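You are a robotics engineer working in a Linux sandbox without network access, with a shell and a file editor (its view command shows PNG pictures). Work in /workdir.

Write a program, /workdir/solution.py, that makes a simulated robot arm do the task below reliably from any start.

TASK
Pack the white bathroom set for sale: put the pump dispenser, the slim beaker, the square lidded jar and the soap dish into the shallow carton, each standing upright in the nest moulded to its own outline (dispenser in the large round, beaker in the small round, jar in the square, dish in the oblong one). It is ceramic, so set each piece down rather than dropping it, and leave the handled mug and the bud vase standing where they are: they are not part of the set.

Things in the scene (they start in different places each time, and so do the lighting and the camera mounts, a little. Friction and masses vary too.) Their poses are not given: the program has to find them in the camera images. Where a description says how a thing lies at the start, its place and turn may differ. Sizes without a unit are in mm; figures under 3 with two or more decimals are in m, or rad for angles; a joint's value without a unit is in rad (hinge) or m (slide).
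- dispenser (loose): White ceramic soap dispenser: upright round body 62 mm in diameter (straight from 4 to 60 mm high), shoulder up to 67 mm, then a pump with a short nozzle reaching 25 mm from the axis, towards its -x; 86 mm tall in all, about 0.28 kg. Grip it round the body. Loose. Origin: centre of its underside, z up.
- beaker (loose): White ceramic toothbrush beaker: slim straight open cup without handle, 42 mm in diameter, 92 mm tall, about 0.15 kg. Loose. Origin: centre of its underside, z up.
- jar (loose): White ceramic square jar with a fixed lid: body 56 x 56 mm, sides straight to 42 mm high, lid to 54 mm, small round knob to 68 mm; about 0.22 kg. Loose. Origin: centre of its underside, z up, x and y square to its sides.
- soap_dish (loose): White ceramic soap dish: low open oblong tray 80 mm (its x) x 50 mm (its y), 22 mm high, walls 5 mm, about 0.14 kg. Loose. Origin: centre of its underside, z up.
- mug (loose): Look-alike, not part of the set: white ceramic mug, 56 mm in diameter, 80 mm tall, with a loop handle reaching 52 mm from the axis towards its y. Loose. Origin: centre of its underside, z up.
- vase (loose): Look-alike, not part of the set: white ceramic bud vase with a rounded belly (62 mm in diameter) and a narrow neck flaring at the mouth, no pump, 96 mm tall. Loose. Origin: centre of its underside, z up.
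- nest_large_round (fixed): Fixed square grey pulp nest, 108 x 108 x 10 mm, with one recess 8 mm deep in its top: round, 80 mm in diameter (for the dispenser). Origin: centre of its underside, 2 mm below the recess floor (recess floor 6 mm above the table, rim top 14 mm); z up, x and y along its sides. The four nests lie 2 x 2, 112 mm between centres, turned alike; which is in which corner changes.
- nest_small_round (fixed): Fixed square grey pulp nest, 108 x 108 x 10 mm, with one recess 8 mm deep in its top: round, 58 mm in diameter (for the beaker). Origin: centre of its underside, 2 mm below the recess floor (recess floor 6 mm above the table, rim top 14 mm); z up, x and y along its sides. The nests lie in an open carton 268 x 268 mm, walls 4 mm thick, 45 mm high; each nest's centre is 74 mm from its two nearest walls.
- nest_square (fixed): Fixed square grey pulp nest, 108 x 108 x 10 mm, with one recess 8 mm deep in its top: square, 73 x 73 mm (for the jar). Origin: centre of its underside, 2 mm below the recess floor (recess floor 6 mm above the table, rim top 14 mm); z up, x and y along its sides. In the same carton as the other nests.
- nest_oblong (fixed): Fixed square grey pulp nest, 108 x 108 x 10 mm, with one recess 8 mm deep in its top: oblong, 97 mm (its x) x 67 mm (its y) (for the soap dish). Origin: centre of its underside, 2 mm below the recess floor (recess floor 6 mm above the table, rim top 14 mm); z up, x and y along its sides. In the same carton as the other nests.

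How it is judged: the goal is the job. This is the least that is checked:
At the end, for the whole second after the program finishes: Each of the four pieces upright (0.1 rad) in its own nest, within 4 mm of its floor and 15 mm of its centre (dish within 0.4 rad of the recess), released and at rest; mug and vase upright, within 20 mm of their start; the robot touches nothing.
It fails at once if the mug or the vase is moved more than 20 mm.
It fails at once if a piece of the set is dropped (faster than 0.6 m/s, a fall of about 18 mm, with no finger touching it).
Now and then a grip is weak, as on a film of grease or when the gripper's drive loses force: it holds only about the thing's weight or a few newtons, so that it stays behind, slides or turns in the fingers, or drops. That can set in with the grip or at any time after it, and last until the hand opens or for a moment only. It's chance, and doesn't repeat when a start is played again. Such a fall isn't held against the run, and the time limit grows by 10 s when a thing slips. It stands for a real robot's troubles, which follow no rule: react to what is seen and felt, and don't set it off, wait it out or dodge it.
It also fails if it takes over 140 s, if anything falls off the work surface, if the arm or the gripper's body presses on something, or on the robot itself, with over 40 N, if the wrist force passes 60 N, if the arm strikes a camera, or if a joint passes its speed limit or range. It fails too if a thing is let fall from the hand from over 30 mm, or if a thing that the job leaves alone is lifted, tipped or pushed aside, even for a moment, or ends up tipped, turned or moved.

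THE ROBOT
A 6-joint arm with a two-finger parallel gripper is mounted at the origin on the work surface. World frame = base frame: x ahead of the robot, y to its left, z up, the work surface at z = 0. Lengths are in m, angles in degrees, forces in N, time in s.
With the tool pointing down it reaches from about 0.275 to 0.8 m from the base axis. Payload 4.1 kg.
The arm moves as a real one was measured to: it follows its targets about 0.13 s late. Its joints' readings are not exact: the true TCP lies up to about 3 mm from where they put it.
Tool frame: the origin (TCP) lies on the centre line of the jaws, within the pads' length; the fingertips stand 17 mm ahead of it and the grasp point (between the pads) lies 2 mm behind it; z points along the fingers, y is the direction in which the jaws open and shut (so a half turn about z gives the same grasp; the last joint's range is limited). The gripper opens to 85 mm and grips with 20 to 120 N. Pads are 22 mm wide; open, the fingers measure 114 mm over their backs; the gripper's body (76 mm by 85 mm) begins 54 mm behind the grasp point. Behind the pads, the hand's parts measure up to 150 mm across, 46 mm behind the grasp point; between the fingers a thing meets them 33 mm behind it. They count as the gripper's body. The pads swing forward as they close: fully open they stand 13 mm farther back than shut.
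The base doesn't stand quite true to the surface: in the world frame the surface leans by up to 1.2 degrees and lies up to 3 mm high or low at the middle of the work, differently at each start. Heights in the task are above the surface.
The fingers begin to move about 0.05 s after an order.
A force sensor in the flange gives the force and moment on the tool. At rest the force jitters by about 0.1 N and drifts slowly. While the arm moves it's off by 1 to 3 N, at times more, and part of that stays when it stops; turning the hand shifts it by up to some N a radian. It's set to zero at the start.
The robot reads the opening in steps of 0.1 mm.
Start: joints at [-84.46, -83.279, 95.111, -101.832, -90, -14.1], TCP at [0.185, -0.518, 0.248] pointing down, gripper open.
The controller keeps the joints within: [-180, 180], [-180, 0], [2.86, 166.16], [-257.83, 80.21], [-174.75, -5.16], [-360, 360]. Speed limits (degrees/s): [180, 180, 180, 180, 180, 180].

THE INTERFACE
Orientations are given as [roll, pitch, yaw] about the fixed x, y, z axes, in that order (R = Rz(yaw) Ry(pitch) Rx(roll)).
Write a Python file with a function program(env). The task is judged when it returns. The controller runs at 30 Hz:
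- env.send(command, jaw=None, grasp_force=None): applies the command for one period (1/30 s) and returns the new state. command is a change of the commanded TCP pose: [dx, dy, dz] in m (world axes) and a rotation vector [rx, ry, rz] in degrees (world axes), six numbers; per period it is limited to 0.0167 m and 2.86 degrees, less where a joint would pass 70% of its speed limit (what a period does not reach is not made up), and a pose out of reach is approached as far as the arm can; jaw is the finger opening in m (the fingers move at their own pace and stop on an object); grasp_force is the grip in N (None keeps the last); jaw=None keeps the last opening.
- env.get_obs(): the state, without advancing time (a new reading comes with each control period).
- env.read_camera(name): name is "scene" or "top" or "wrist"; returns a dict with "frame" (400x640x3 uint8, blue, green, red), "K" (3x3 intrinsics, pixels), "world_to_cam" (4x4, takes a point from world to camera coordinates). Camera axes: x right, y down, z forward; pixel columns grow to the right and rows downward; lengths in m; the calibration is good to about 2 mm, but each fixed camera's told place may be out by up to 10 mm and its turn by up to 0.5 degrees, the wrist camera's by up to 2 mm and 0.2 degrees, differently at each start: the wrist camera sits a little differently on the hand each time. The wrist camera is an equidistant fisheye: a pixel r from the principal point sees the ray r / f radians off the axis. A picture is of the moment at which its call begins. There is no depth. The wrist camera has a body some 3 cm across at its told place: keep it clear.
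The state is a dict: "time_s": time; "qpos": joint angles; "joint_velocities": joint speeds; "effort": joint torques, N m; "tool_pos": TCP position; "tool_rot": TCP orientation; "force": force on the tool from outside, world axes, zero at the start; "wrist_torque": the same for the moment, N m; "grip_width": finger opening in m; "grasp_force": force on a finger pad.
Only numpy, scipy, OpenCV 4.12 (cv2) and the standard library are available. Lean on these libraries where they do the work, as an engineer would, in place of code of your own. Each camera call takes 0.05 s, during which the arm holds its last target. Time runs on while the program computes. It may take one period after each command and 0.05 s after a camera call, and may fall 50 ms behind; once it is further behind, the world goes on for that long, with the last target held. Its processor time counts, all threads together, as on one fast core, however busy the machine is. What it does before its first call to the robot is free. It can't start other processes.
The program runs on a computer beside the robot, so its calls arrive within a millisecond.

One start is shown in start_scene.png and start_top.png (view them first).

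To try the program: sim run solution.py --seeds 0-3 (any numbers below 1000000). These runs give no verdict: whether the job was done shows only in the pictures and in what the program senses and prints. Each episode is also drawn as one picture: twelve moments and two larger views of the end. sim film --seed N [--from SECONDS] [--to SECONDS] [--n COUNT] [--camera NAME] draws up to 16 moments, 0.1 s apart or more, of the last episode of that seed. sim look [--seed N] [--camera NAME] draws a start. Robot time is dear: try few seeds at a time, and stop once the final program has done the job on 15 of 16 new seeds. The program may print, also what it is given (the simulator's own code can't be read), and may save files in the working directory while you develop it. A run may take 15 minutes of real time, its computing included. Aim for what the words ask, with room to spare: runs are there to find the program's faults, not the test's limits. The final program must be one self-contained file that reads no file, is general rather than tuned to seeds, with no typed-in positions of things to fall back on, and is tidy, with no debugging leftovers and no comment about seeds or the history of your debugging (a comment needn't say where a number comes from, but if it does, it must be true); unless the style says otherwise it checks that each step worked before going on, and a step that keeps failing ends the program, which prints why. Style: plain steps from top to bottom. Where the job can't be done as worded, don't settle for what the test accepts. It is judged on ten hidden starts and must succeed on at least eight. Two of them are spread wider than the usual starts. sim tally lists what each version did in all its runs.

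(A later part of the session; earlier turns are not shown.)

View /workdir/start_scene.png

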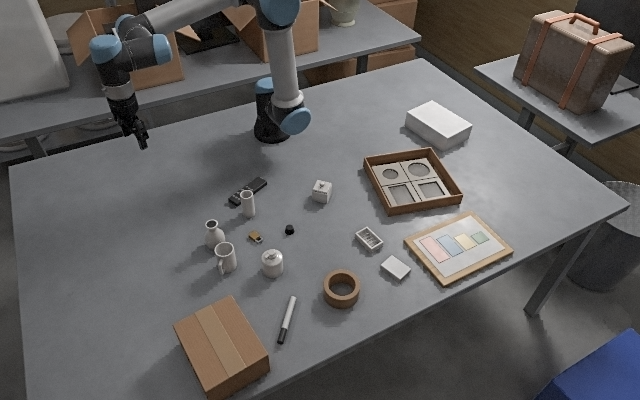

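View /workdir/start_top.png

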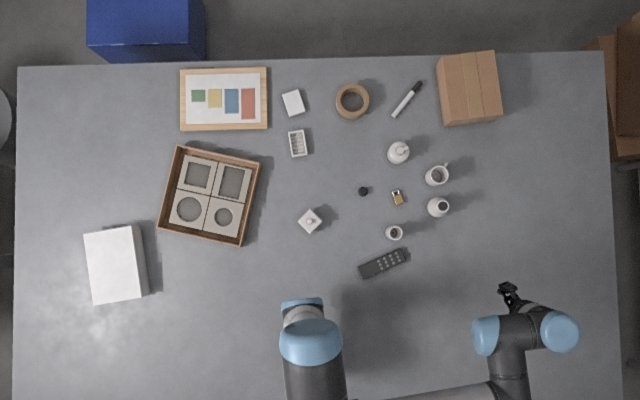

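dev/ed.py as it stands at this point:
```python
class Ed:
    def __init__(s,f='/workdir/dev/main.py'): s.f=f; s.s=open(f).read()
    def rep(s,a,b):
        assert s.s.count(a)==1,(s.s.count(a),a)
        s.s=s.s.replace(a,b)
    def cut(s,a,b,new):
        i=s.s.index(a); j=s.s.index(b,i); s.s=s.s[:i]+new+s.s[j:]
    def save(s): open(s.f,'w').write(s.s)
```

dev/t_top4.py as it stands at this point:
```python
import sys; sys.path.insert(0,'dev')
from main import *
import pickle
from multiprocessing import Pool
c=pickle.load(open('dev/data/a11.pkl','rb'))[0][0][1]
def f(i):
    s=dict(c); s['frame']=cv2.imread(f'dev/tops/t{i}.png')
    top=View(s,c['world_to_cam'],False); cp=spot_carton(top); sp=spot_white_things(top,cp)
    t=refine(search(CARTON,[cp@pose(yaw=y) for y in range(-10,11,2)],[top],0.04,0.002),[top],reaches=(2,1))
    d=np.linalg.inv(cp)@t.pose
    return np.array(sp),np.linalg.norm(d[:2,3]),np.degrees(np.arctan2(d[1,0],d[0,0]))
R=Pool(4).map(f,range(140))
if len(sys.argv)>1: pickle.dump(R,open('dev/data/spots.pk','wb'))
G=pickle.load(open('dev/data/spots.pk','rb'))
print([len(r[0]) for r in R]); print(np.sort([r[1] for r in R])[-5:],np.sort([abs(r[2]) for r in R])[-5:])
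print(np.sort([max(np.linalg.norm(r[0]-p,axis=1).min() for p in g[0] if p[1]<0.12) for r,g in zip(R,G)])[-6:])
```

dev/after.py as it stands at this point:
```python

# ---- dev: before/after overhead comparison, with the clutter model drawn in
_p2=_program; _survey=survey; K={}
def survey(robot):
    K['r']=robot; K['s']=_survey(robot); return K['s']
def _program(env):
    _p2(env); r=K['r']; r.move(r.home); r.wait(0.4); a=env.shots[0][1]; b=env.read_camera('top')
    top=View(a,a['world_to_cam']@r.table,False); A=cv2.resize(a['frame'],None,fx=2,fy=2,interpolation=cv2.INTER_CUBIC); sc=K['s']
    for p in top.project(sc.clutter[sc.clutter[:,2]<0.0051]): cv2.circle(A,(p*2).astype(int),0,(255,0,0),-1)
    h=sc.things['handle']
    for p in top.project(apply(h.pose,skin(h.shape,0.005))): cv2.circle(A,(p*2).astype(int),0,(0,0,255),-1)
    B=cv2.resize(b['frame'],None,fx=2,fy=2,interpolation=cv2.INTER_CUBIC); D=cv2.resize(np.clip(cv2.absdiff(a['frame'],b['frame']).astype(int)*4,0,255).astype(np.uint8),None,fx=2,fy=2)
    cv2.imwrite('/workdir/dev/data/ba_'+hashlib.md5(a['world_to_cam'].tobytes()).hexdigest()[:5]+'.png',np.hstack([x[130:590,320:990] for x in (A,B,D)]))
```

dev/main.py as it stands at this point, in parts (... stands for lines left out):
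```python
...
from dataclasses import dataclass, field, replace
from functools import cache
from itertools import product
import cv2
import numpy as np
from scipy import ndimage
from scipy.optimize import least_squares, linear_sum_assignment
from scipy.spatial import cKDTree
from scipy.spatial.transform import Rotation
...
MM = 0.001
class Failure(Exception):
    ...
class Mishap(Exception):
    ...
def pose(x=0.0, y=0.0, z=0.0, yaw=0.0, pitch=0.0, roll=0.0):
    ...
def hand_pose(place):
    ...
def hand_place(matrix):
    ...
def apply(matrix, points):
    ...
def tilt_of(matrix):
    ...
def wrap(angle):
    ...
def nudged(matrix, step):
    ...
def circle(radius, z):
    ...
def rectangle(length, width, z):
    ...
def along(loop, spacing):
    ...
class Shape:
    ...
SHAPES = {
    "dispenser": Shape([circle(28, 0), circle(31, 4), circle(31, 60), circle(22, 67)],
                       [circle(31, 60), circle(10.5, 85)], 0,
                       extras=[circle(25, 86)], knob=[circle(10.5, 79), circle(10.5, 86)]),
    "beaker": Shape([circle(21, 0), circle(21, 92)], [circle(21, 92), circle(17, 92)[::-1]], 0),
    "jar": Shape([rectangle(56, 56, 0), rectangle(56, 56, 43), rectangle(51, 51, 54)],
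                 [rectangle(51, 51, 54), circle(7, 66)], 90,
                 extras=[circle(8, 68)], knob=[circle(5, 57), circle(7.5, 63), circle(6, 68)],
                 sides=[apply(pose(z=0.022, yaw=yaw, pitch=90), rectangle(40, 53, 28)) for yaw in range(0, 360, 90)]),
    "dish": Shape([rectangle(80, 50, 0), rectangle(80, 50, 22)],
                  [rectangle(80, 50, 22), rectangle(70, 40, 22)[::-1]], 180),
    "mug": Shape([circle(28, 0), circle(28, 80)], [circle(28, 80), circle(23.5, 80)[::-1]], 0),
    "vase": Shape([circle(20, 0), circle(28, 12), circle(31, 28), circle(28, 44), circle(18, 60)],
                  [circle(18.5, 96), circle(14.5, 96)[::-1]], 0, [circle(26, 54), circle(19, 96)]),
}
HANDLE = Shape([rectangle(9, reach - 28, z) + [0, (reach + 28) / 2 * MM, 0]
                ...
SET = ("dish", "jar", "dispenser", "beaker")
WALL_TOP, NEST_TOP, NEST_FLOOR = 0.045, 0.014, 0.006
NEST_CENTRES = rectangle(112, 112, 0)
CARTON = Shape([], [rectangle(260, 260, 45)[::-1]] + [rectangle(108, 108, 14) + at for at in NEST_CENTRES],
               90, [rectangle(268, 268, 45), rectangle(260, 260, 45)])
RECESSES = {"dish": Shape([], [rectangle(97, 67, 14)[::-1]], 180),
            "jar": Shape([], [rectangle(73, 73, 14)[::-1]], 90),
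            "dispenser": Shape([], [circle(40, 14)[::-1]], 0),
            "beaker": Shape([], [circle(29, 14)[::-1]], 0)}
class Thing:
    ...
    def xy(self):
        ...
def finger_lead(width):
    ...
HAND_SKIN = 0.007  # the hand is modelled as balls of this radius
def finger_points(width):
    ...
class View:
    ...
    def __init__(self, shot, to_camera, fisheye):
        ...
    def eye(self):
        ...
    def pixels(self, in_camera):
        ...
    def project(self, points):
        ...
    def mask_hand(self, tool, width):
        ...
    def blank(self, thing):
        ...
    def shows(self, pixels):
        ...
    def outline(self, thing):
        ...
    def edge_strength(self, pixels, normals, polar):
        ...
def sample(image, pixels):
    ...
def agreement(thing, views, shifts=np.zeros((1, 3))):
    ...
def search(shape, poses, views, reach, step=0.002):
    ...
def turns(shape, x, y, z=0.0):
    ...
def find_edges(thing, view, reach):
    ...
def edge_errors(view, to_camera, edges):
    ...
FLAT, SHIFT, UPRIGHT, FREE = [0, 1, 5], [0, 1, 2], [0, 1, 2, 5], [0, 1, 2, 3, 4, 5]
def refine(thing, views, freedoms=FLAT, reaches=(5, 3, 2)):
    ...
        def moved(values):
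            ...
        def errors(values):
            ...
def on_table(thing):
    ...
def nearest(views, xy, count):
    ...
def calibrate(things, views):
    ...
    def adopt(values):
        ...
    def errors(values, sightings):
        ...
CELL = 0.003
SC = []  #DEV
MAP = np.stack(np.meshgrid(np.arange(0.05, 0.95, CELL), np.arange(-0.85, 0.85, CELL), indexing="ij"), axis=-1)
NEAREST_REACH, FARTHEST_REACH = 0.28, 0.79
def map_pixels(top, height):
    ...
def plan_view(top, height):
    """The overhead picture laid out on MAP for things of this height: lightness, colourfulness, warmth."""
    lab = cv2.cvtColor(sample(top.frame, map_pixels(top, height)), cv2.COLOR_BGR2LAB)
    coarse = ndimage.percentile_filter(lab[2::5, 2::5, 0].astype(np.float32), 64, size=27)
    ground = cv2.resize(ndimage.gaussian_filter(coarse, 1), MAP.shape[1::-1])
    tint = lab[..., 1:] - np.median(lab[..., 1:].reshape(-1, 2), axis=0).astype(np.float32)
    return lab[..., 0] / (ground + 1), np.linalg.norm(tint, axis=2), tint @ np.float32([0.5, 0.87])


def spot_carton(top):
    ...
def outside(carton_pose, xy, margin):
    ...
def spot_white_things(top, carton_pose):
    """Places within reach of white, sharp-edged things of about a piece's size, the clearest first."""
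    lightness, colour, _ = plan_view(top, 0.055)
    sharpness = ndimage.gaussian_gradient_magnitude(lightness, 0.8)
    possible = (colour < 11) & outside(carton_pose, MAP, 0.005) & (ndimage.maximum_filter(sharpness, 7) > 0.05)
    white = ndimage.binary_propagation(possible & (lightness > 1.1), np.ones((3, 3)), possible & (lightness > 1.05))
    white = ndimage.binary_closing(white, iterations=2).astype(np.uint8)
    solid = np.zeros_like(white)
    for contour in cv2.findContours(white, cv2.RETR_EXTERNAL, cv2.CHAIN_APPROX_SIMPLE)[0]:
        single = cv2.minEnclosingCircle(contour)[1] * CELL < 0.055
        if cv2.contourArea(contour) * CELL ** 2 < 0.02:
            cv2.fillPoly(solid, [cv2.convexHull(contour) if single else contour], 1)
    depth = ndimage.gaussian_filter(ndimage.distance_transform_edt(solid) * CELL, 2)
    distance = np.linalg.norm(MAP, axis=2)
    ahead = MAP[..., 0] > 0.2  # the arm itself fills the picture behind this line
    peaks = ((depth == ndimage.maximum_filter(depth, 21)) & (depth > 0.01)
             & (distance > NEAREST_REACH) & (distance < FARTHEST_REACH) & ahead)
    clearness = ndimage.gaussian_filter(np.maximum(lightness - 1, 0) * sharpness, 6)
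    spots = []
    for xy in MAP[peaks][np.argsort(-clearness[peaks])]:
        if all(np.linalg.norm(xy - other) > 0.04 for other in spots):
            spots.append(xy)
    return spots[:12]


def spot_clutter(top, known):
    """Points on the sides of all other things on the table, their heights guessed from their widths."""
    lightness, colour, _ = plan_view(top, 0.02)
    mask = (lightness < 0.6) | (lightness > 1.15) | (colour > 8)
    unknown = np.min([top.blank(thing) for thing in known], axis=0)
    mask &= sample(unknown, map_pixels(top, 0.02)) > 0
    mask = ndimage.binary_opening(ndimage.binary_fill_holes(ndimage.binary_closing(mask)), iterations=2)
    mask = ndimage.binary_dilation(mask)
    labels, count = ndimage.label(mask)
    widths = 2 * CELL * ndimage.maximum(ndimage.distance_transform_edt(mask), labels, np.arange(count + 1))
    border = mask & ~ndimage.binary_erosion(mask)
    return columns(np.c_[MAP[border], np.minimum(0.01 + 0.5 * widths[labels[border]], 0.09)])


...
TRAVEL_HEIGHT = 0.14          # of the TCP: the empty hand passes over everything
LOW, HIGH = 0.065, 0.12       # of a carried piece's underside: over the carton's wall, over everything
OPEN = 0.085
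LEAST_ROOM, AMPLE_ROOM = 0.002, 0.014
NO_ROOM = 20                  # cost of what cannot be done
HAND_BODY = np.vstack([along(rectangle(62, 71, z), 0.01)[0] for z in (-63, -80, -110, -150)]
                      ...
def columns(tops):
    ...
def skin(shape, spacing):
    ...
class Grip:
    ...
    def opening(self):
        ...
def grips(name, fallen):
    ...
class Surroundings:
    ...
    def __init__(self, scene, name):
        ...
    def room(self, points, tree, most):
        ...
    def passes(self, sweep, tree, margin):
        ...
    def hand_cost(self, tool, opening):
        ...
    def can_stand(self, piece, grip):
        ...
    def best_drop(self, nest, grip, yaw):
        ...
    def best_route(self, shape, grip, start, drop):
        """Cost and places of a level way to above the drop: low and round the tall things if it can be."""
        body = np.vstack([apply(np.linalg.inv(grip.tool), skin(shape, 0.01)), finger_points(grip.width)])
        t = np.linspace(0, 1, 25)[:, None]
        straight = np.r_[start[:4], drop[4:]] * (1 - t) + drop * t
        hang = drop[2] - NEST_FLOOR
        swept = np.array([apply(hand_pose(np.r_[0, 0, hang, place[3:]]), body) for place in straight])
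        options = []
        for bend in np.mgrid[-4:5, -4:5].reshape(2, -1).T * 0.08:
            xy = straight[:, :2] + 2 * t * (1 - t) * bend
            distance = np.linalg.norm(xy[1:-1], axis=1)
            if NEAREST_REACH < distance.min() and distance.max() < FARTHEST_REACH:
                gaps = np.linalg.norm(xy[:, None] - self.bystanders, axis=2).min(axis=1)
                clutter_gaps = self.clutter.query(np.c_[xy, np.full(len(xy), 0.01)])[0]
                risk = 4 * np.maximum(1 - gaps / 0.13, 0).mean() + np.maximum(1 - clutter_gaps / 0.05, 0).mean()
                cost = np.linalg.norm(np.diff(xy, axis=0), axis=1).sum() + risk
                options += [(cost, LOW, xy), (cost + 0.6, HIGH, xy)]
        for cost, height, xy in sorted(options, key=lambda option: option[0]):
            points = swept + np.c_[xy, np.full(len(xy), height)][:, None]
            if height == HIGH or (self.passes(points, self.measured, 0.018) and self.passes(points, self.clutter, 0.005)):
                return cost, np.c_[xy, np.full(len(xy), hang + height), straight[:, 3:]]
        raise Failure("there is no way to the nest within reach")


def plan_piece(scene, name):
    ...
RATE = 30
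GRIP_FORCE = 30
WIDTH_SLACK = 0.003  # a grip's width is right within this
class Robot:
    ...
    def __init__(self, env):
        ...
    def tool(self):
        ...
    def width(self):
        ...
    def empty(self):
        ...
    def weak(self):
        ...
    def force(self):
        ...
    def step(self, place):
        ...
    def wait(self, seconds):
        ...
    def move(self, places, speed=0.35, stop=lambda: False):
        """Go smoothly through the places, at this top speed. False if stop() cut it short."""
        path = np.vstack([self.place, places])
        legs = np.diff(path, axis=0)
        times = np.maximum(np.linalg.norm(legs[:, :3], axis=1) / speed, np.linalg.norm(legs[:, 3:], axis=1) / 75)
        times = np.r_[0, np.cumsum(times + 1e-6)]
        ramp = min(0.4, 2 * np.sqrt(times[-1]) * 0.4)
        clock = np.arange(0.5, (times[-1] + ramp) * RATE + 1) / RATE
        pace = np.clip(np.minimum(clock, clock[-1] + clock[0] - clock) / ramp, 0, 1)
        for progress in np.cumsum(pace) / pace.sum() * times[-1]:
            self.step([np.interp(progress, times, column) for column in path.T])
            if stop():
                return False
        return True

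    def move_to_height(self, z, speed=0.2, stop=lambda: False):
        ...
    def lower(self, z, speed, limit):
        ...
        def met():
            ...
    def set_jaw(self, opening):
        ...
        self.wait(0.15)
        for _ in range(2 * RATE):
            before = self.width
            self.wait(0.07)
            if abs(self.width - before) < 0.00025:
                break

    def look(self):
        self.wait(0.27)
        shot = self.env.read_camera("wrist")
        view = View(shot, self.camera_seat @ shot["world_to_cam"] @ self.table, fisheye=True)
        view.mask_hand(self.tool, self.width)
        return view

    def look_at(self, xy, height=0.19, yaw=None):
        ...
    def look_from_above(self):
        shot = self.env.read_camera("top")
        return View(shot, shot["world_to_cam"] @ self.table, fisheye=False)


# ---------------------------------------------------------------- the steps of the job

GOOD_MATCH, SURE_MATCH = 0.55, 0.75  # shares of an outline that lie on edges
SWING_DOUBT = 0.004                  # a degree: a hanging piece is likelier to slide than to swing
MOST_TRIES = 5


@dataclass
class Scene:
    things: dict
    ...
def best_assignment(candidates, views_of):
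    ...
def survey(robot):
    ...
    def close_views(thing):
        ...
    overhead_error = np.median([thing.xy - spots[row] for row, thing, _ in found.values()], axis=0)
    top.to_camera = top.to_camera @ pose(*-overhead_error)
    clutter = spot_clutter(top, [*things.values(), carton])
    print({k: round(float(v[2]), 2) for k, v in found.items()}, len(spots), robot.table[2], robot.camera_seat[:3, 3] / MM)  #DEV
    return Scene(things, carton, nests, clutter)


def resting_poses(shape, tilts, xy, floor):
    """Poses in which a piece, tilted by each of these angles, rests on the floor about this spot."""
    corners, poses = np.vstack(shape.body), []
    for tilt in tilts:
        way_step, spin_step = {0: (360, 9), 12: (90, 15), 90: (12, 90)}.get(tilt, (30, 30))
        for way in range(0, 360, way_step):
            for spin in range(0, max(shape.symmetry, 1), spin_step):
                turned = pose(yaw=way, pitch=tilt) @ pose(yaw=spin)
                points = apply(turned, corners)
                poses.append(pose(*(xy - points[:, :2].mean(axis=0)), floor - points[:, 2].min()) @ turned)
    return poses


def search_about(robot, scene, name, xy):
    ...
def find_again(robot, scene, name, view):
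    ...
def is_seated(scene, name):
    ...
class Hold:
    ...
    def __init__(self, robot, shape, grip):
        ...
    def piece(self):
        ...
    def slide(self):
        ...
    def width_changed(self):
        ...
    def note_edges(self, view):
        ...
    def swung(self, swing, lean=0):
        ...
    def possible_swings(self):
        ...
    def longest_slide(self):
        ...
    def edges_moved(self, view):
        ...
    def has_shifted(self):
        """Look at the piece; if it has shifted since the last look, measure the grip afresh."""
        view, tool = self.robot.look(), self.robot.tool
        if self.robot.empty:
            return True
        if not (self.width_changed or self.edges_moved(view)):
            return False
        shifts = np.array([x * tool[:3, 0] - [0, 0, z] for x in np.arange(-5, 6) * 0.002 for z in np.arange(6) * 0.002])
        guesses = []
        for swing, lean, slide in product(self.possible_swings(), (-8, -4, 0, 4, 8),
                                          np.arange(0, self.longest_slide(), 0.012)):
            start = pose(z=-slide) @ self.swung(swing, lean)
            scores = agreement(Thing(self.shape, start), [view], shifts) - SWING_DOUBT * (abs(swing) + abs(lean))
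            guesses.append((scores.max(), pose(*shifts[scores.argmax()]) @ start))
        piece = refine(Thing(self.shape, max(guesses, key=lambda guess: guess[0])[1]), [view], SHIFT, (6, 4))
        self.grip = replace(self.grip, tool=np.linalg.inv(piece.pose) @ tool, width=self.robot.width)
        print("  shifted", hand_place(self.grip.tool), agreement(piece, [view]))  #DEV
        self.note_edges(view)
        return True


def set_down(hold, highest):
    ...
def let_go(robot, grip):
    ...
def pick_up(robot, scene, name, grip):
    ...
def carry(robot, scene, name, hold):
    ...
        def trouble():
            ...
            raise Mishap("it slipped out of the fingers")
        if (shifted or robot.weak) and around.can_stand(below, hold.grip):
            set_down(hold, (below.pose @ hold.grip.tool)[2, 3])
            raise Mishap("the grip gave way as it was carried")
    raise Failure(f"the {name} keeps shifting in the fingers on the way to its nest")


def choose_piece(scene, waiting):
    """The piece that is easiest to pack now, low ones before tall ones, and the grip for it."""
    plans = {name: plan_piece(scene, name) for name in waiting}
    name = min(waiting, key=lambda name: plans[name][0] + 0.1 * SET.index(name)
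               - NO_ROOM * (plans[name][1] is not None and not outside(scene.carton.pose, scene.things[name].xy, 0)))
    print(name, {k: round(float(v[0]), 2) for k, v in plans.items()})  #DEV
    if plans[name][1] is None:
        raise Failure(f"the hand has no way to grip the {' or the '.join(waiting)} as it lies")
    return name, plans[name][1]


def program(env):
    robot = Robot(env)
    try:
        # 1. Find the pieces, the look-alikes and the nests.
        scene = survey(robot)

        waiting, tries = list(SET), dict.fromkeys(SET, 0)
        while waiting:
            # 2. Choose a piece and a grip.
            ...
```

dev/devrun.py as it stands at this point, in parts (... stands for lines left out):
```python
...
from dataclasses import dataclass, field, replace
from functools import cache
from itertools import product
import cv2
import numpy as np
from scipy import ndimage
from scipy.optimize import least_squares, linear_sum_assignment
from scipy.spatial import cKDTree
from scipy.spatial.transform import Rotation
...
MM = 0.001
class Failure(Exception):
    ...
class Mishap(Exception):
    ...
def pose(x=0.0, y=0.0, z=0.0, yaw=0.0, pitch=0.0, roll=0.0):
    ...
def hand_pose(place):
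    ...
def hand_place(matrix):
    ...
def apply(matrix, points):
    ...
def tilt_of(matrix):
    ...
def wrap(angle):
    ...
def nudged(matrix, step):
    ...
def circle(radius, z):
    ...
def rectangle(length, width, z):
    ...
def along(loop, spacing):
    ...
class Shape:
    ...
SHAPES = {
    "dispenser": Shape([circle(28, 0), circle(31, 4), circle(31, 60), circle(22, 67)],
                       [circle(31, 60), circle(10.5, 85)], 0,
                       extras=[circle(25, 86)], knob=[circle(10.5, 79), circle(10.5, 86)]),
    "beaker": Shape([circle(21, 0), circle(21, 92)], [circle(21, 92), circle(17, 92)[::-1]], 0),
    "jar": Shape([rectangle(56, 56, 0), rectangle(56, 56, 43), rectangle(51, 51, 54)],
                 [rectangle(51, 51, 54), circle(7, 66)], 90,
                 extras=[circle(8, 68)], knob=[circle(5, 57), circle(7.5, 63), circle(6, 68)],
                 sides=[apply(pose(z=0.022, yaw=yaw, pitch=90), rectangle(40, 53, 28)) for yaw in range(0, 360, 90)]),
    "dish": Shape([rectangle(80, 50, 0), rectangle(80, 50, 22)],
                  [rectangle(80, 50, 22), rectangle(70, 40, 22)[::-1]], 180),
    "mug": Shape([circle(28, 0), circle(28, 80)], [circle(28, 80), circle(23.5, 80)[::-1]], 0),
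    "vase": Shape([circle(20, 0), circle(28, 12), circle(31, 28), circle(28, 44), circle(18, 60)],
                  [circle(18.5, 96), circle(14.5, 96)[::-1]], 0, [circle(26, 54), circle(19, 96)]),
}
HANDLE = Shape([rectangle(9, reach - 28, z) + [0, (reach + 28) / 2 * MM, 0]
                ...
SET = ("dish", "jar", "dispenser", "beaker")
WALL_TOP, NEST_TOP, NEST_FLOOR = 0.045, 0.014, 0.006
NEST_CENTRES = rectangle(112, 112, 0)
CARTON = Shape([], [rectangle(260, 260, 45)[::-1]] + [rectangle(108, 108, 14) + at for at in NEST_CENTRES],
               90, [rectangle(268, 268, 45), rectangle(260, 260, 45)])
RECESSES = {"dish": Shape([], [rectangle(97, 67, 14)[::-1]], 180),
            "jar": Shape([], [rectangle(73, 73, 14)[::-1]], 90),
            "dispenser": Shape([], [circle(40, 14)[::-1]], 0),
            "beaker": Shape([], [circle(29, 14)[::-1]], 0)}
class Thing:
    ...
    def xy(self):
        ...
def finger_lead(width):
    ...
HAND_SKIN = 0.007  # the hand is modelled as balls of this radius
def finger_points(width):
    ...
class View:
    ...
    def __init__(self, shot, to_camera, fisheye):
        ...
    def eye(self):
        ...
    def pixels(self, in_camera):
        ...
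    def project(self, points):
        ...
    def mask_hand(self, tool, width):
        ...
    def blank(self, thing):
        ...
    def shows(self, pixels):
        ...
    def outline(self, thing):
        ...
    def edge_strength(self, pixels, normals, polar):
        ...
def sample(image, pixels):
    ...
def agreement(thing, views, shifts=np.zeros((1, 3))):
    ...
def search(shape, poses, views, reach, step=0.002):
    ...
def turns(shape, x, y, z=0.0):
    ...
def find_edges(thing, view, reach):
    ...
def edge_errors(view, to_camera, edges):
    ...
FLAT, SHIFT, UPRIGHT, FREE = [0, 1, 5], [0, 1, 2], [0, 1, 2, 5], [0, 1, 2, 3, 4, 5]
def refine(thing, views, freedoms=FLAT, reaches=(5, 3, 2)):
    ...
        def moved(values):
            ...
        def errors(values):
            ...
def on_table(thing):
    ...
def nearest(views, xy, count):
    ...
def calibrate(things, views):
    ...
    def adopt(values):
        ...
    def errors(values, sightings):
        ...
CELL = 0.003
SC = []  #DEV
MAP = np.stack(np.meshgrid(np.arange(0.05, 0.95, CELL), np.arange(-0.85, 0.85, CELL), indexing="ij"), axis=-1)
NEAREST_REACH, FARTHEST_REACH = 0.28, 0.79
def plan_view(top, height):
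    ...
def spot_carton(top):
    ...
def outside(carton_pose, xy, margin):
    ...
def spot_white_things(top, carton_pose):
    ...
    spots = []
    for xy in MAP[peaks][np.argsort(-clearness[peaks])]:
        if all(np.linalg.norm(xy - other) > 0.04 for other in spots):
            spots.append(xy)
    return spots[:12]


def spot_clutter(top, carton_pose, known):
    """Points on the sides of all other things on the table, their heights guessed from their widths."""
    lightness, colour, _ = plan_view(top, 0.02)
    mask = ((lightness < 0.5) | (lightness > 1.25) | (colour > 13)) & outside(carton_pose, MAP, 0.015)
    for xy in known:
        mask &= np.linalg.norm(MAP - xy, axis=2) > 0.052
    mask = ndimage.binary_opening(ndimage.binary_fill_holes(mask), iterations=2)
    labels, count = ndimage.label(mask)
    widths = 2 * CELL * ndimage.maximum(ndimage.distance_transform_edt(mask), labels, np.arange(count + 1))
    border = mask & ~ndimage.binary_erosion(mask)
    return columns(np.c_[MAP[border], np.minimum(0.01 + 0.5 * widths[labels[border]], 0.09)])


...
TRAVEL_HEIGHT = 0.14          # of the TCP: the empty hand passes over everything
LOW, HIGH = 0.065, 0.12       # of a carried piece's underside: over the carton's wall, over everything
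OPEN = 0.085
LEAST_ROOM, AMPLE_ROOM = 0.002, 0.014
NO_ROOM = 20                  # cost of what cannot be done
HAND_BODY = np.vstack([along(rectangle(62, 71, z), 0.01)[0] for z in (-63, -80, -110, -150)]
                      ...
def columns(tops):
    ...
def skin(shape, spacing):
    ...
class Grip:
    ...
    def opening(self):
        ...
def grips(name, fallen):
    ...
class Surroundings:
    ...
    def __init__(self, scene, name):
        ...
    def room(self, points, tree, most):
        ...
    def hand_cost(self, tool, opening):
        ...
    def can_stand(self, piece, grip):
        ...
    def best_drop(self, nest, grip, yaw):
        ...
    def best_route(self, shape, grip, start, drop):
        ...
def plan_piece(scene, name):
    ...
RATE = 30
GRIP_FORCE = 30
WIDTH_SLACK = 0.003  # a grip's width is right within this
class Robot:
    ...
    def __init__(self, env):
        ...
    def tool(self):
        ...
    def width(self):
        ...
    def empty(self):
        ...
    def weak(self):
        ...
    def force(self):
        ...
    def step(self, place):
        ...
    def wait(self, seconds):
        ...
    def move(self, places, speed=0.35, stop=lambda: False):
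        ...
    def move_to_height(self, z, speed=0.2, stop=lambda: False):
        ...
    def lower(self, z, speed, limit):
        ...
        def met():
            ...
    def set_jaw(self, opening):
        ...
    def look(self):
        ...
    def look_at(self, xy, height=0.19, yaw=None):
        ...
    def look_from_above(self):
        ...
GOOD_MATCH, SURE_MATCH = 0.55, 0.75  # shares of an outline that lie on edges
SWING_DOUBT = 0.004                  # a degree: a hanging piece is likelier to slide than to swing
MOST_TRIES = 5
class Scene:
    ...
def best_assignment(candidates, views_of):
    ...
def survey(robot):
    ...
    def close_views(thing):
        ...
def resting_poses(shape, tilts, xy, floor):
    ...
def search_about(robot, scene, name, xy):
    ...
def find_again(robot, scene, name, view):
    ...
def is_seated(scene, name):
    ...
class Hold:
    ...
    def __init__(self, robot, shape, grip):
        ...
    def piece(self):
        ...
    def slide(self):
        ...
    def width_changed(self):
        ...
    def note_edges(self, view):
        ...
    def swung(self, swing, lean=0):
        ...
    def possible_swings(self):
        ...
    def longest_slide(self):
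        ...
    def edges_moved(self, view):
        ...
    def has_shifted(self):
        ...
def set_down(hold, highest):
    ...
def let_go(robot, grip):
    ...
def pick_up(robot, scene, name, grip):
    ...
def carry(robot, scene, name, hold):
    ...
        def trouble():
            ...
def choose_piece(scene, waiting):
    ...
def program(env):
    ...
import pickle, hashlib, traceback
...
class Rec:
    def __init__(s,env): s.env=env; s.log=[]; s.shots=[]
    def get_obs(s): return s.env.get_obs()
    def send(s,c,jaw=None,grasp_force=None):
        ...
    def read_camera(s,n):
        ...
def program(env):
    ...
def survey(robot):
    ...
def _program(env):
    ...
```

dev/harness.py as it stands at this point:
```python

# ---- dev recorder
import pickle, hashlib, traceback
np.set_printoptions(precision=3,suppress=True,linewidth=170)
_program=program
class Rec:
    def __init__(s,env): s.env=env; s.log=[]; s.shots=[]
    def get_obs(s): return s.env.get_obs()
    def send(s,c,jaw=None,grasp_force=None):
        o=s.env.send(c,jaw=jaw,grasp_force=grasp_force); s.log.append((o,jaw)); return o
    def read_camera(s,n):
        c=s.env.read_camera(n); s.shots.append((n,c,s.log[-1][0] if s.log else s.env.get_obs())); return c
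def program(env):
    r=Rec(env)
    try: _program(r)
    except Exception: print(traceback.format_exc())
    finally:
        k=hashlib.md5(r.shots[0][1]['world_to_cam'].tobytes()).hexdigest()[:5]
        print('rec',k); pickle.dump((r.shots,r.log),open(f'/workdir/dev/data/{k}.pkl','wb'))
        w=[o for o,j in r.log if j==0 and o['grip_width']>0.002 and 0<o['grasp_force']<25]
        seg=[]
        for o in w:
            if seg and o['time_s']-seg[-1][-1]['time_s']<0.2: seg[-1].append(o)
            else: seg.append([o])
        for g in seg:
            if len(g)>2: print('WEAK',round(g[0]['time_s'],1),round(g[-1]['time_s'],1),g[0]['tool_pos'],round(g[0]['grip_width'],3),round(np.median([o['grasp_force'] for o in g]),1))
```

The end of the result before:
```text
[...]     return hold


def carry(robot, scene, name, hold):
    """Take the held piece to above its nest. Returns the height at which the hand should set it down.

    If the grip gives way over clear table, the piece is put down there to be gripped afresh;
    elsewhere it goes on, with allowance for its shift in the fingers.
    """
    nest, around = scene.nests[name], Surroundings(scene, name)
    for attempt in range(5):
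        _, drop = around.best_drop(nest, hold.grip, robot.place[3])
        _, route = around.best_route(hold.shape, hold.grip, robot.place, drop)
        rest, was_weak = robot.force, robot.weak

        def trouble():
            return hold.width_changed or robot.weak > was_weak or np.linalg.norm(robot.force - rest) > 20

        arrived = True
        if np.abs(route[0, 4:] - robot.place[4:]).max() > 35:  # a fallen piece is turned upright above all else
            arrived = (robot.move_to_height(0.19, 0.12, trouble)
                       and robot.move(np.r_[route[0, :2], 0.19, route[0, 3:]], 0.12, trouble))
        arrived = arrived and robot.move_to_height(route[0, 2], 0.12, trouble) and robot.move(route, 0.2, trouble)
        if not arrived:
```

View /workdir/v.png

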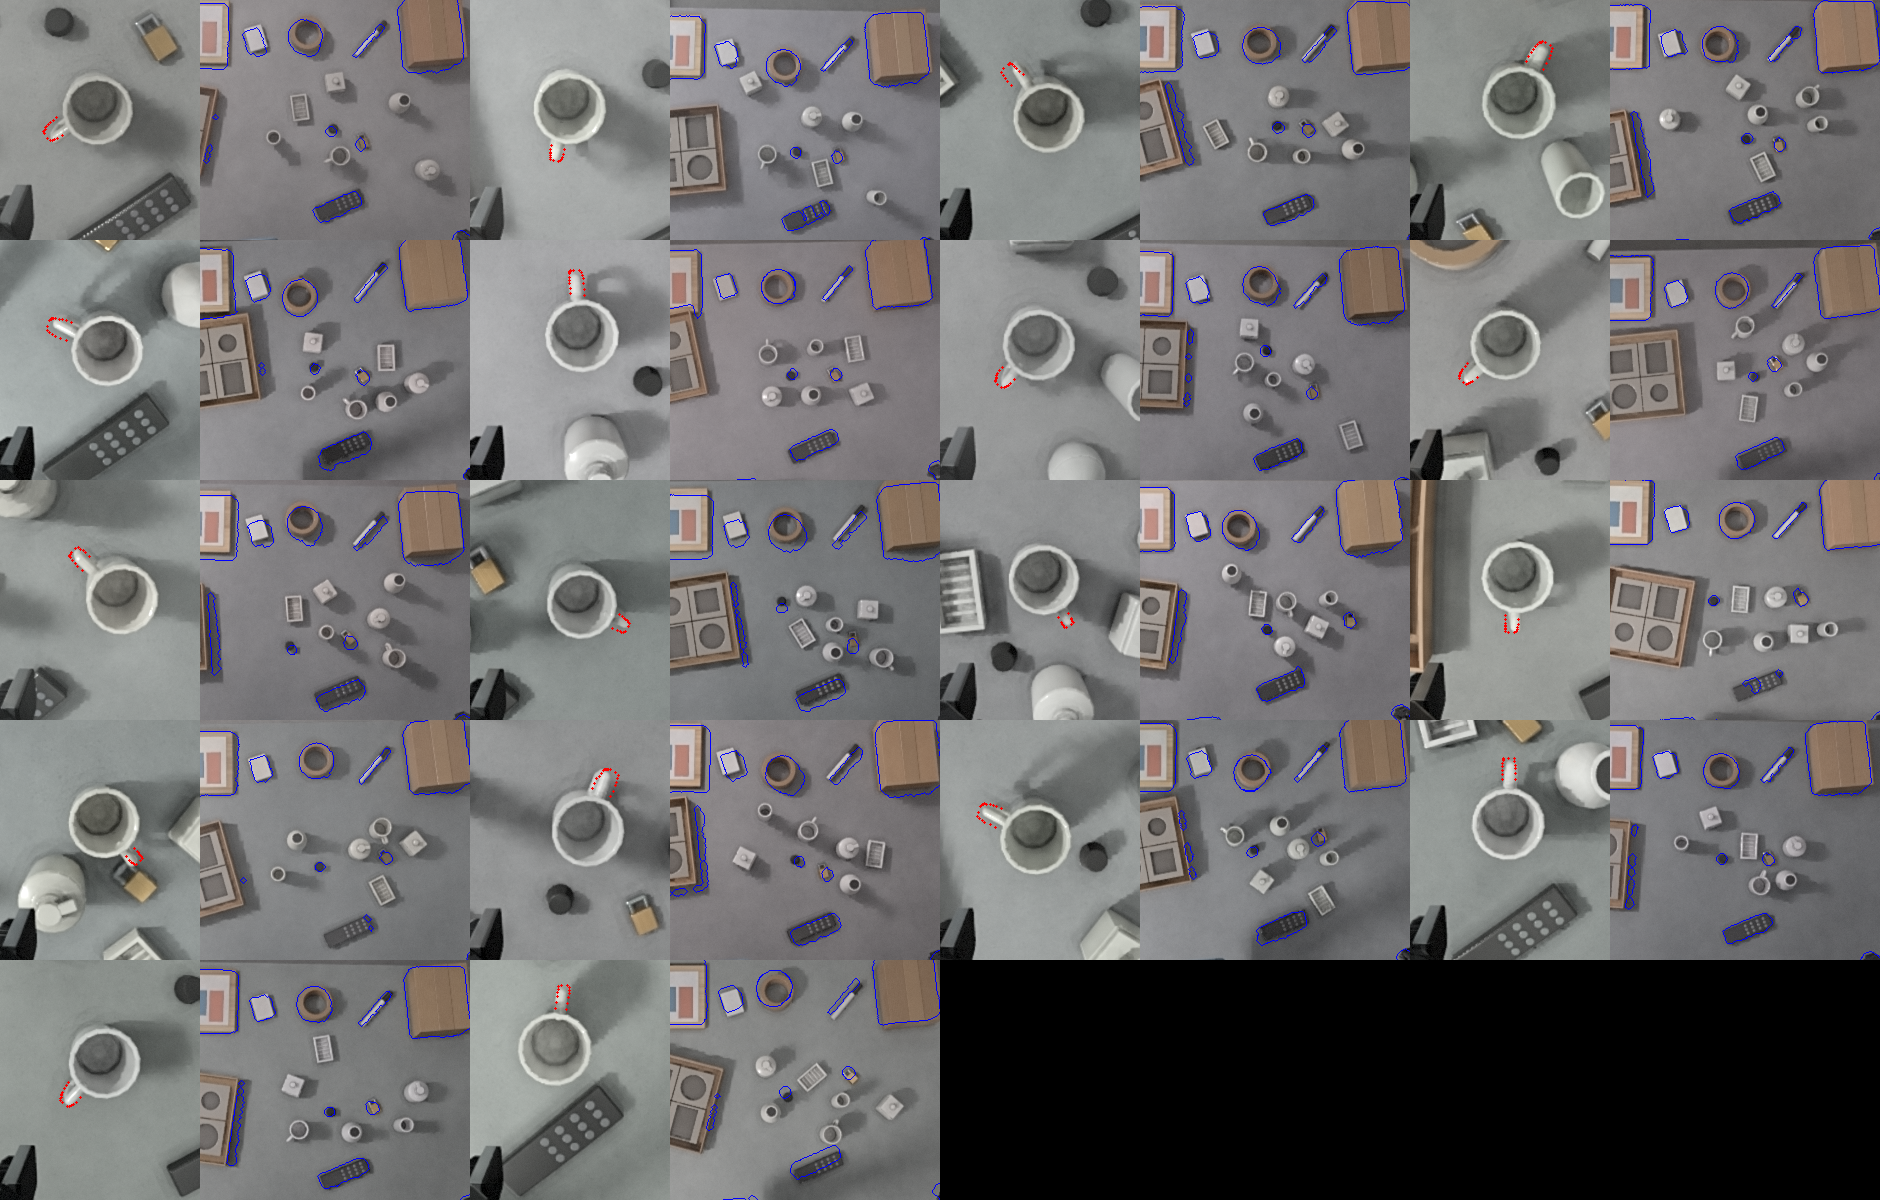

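```bash
cd /workdir; python3 - <<'E'
import sys; sys.path.insert(0,'/workdir/dev')
from ed import Ed
e=Ed()
e.rep('def spot_clutter(top, known):','def spot_clutter(top, carton_pose, known):')
e.rep('''    mask &= sample(unknown, map_pixels(top, 0.02)) > 0
''','''    mask &= (sample(unknown, map_pixels(top, 0.02)) > 0) & outside(carton_pose, MAP, 0.025)
''')
e.rep('(distance < FARTHEST_REACH) & ahead','(distance < FARTHEST_REACH + 0.03) & ahead')
e.rep('np.maximum(np.linalg.norm(legs[:, :3], axis=1) / speed,','np.hypot(np.linalg.norm(legs[:, :3], axis=1) / speed,')
e.rep('''        self.wait(0.27)
''','''        """A wrist picture, taken once the arm has come to rest."""
        self.wait(0.27)
        self.catch_up()
''')
e.rep('''    def look(self):''','''    def catch_up(self):
        """The controller drops what a period cannot reach: make it up if the arm rests off its target."""
        actual = self.table @ self.tool
        error = np.linalg.inv(self.target) @ actual
        turn = np.degrees(Rotation.from_matrix(error[:3, :3]).magnitude())
        LAG.append((np.linalg.norm(error[:3, 3]) / MM, turn))  #DEV
        if np.linalg.norm(error[:3, 3]) > 0.002 or turn > 0.7:
            print("  CATCH UP", LAG[-1])  #DEV
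            self.wait(0.3)
            self.target = self.table @ self.tool
            self.wait(0.5)

    def look(self):''')
e.rep('''        actual = self.table @ self.tool
        error = np.linalg.inv(self.target) @ actual
''','''        error = np.linalg.inv(self.target) @ self.table @ self.tool
''')
e.rep('RATE = 30\n','RATE = 30\nLAG = []  #DEV\n')
e.rep('''            if height == HIGH or (self.passes(points, self.measured, 0.018) and self.passes(points, self.clutter, 0.005)):
''','''            if height == HIGH or (self.passes(points, self.measured, 0.018)
                                  and self.passes(points, self.clutter, 0.005)):
''')
e.rep('''        shifts = np.array([x * tool[:3, 0] - [0, 0, z] for x in np.arange(-5, 6) * 0.002 for z in np.arange(6) * 0.002])
''','''        shifts = np.array([x * tool[:3, 0] - [0, 0, z] for x in range(-10, 11, 2) for z in range(0, 11, 2)]) * MM
''')
e.cut('def survey(robot):','def resting_poses','''def look_round(robot, spots, carton_xy):
    """Wrist pictures from above each spot, and last two of the carton with the hand turned differently."""
    views, unseen = [], list(spots)
    while unseen:
        unseen.sort(key=lambda xy: np.linalg.norm(xy - robot.place[:2]) + np.linalg.norm(carton_xy - xy) * -1)
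        views.append(robot.look_at(unseen.pop(0)))
    views.append(robot.look_at(carton_xy - [0.03, 0.05], 0.24, 0))
    views.append(robot.look_at(carton_xy + [0, 0.03], 0.24, -80))
    return views


def name_things(robot, spots, carton, views):
    """Decide which white thing stands at which spot, measuring the table on the way. Returns both."""
    def close_views(thing):
        return nearest(views, thing.xy + [0.03, 0], 2)

    candidates = []
    for xy in spots:
        close = nearest(views, xy + [0.03, 0], 2)
        candidates.append([refine(search(shape, turns(shape, *xy), close, 0.033, 0.003), close, UPRIGHT, (5, 3))
                           for shape in SHAPES.values()])

    # Heights are free until the table has been measured; then every guess is weighed again standing on it.
    likeliest = [thing for _, thing, _ in best_assignment(candidates, close_views)]
    robot.camera_seat, robot.table = calibrate(likeliest + [carton], views)
    robot.place[:3] = robot.tool[:3, 3]
    candidates = [[refine(on_table(thing), close_views(thing)) for thing in row] for row in candidates]

    things, their_spots = {}, []
    for name, (row, thing, score) in zip(SHAPES, best_assignment(candidates, close_views)):
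        print(name, round(score, 2), end=" ")  #DEV
        if score < GOOD_MATCH:
            raise Failure(f"nothing on the table looks like the {name} (best match {score:.2f})")
        things[name] = thing
        their_spots.append(spots[row])
    return things, their_spots


def name_nests(carton, views):
    """The recess for each piece."""
    candidates = [[search(RECESSES[name], [carton.pose @ pose(*at, yaw) for yaw in (0, 90)], views, 0)
                   for name in SET] for at in NEST_CENTRES]
    nests = {}
    for name, (_, nest, score) in zip(SET, best_assignment(candidates, lambda _: views)):
        if score < GOOD_MATCH:
            raise Failure(f"no nest in the carton looks like the {name}'s (best match {score:.2f})")
        nests[name] = nest
    return nests


def find_handle(things, views):
    """The mug's handle, from the edges that no known thing explains."""
    views = nearest(views, things["mug"].xy, 5)
    for view, thing in product(views, things.values()):
        view.free &= view.blank(thing)
    return search(HANDLE, turns(HANDLE, *things["mug"].xy), views, 0)


def survey(robot):
    """Find the six white things, the carton, its nests and whatever else is in the way."""
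    top = robot.look_from_above()
    rough = spot_carton(top)
    spots = spot_white_things(top, rough)
    if len(spots) < len(SHAPES):
        raise Failure(f"the overhead camera shows only {len(spots)} white things")

    views = look_round(robot, spots, rough[:2, 3])
    carton = search(CARTON, [rough @ pose(yaw=yaw) for yaw in range(-6, 7, 2)], views[-2:], 0.03, 0.003)
    carton = refine(carton, views[-2:], UPRIGHT)
    things, their_spots = name_things(robot, spots, carton, views)
    nests = name_nests(carton, views[-2:])

    # The measured things also show how far out the overhead camera's told place is.
    overhead_error = np.median([thing.xy - spot for thing, spot in zip(things.values(), their_spots)], axis=0)
    top.to_camera = top.to_camera @ pose(*-overhead_error)
    things["handle"] = find_handle(things, views)
    return Scene(things, carton, nests, spot_clutter(top, carton.pose, things.values()))


''')
e.rep('np.linalg.norm(xy - robot.place[:2]) + np.linalg.norm(carton_xy - xy) * -1','np.linalg.norm(xy - robot.place[:2]) - np.linalg.norm(xy - carton_xy)')
e.rep('''measuring the table on the way. Returns both."""''','''measuring the table on the way."""''')
e.cut('def choose_piece','def program','''def choose_piece(scene, waiting):
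    """The piece to pack next and the grip for it: one astray in the carton, else the easiest, low ones first."""
    options = []
    for name in waiting:
        cost, grip = plan_piece(scene, name)
        if grip is not None:
            on_table_yet = outside(scene.carton.pose, scene.things[name].xy, 0)
            options.append(((on_table_yet, cost + 0.1 * SET.index(name)), name, grip))
    if not options:
        raise Failure(f"the hand has no safe way to grip the {' or the '.join(waiting)}")
    print([(o[1], round(float(o[0][1]), 2)) for o in options])  #DEV
    return min(options, key=lambda option: option[0])[1:]


''')
e.s=e.s.replace('on_table_yet','unpacked')
e.rep('"""The overhead picture laid out on MAP for things of this height: lightness, colourfulness, warmth."""','''"""The overhead picture laid out on MAP for things of this height.

    Returns lightness (the table round about is 1), colourfulness and brownness (the table is 0).
    """''')
e.rep('"""Places within reach of white, sharp-edged things of about a piece\'s size, the clearest first."""','"""Places near the arm of white, sharp-edged things of about a piece\'s size, the clearest first."""')
e.rep("# a degree: a hanging","# off the match per degree: a hanging")
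e.save()
E
echo "        print('lag',np.max(LAG,axis=0))" >> dev/harness.py
OMP_NUM_THREADS=1 python3 dev/t_top4.py; grep -v '#DEV' dev/main.py > solution.py; wc -l solution.py; awk 'length>120' solution.py; python3 -m pyflakes solution.py 2>&1 | head -3; rm dev/data/ba_*; cat dev/main.py dev/harness.py dev/after.py > dev/devrun.py;  sim run dev/devrun.py --seeds 104-105 | grep -v -e route -e 'in hand'
```

```text
[7, 7, 7, 7, 7, 7, 7, 7, 7, 7, 7, 7, 7, 7, 7, 7, 7, 7, 7, 7, 7, 7, 7, 7, 7, 7, 7, 7, 7, 7, 7, 7, 7, 7, 7, 7, 7, 7, 7, 8, 7, 7, 7, 7, 7, 7, 7, 7, 7, 7, 7, 7, 7, 7, 7, 7, 7, 7, 7, 7, 7, 7, 7, 7, 7, 7, 7, 7, 7, 7, 7, 7, 7, 7, 7, 7, 7, 7, 7, 7, 7, 7, 7, 7, 7, 7, 7, 7, 7, 7, 7, 7, 7, 7, 7, 7, 7, 7, 7, 7, 7, 7, 7, 7, 7, 7, 7, 7, 7, 7, 7, 7, 7, 7, 7, 7, 7, 7, 7, 7, 7, 7, 7, 7, 7, 7, 7, 7, 7, 7, 7, 7, 7, 7, 7, 7, 7, 7, 7, 7]
[0.00474344 0.00481985 0.00509458 0.00538999 0.00583763] [1.84408162 1.90456549 2.11379593 2.14307734 2.77902168]
[0.0067082  0.00948683 0.00948683 0.00948683 0.00948683 0.00948683]
1098 solution.py
seed 104: ran (82.63 s, 4.43 s of it while the program computed)
  peaks (forces smoothed over 0.04 s; joint_speed as a share of its limit): {'wrist_N': 11.07, 'joint_speed': 0.42}
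  printed:
    dispenser 0.84 beaker 0.9 jar 0.85 dish 0.94 mug 0.94 vase 0.82 [('dish', 0.68), ('jar', 0.55), ('dispenser', 0.42), ('beaker', 0.75)]
      pre [-0.052 -0.315] [0.853] [ 0.566 -0.138  0.054  4.157 -0.    -0.   ] 0 19.1333
      set down 0.3 0.3 [-0.074  1.406  1.961] 0.0605
      seen dispenser [ 0.213 -0.094] [0.784] 30.1
    [('dish', 0.65), ('jar', 0.52), ('beaker', 0.69)]
      pre [0.001 0.038] [0.807] [ 0.39  -0.241  0.033 15.543 -0.    -0.   ] 0.0 32.275
      set down 3.3 3.3 [1.126 1.289 1.41 ] 0.0554
      seen jar [0.077 0.076] [0.894] 44.2083
    [('dish', 0.93), ('beaker', 0.74)]
      pre [-0.103 -0.089] [0.855] [ 0.547 -0.419  0.061  3.861 -0.    -0.   ] 0 46.8667
      set down 0.5 0.5 [0.093 1.473 0.714] 0.042
      seen beaker [-0.144 -0.154] [0.901] 60.1333
    [('dish', 0.93)]
      pre [-0.067  0.437] [0.951] [  0.521  -0.272   0.026 -85.066  -0.     -0.   ] 0.0 62.875
      set down 0.6 0.6 [0.4  1.27 1.55] 0.0491
      seen dish [ 0.202 -0.148] [0.956] 76.625
      seen dish [ 0.298 -0.299] [0.998] 77.775
      seen jar [ 0.359 -0.569] [0.91] 77.775
      seen dispenser [ 0.531 -0.071] [0.914] 77.775
      seen beaker [ 0.16  -0.443] [0.984] 77.775
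    All four pieces stand in their nests.
    rec e0b38
    WEAK 34.9 35.2 [ 0.39  -0.242  0.032] 0.056 15.3
    lag [0.312 0.041]
seed 105: ran (87.73 s, 5.57 s of it while the program computed)
  peaks (forces smoothed over 0.04 s; joint_speed as a share of its limit): {'wrist_N': 13.99, 'joint_speed': 0.43}
  printed:
    dispenser 0.83 beaker 0.92 jar 0.87 dish 0.97 mug 0.9 vase 0.84 [('dish', 0.24), ('jar', 0.59), ('dispenser', 0.38), ('beaker', 1.06)]
      pre [-0.18  -0.042] [0.964] [  0.529  -0.02    0.026 -16.099  -0.     -0.   ] 0.0 19.5917
      set down 0.5 0.5 [-2.952 -1.526  2.38 ] 0.0491
      seen dish [ 0.192 -0.332] [0.946] 30.725
    [('jar', 0.59), ('dispenser', 0.38), ('beaker', 1.06)]
      pre [-0.058  0.062] [0.879] [ 0.469 -0.118  0.054  4.612 -0.    -0.   ] 0 32.9
      shifted [  0.001  -0.      0.067 -20.     -0.     -0.   ] [0.604]
      set down -0.9 11.7 [-2.683 -1.015 -1.727] 0.0602
    The dispenser needs another try: the grip was weak as it was lifted.
      seen dispenser [  49.299 -316.153] [0.938] 38.8833
    [('jar', 0.59), ('dispenser', 0.37), ('beaker', 1.06)]
      pre [-0.156  0.244] [0.86] [ 0.469 -0.118  0.054  0.515 -0.    -0.   ] 0 39.9417
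      set down 0.5 0.5 [-1.609 -0.449  0.08 ] 0.0605
      seen dispenser [0.074 0.029] [0.845] 50.675
    [('jar', 0.5), ('beaker', 1.06)]
      pre [ 0.16  -0.276] [0.799] [ 0.513 -0.241  0.033 33.131 -0.    -0.   ] 0.0 53.025
      set down 0.1 0.1 [-2.622 -1.72   1.505] 0.0555
      seen jar [-0.003  0.341] [0.866] 64.5583
    [('beaker', 1.06)]
      pre [ 0.171 -0.012] [0.859] [ 0.509 -0.411  0.061  3.625 -0.    -0.   ] 0 67.1167
      set down 0.0 0.0 [-3.178 -3.196  0.956] 0.042
      seen beaker [ 0.12 -0.02] [0.843] 81.475
      seen dish [ 0.225 -0.187] [0.993] 82.925
      seen jar [ 0.281 -0.138] [0.914] 82.925
      seen dispenser [0.314 0.179] [0.933] 82.925
      seen beaker [ 0.121 -0.386] [0.978] 82.925
    All four pieces stand in their nests.
    rec 1f965
    WEAK 35.6 37.0 [ 0.469 -0.118  0.057] 0.061 23.6
    lag [0.423 0.059]
seed 104 drawn, picture: /workdir/pics/film_29_104.png
seed 105 drawn, picture: /workdir/pics/film_29_105.png
2 run
```

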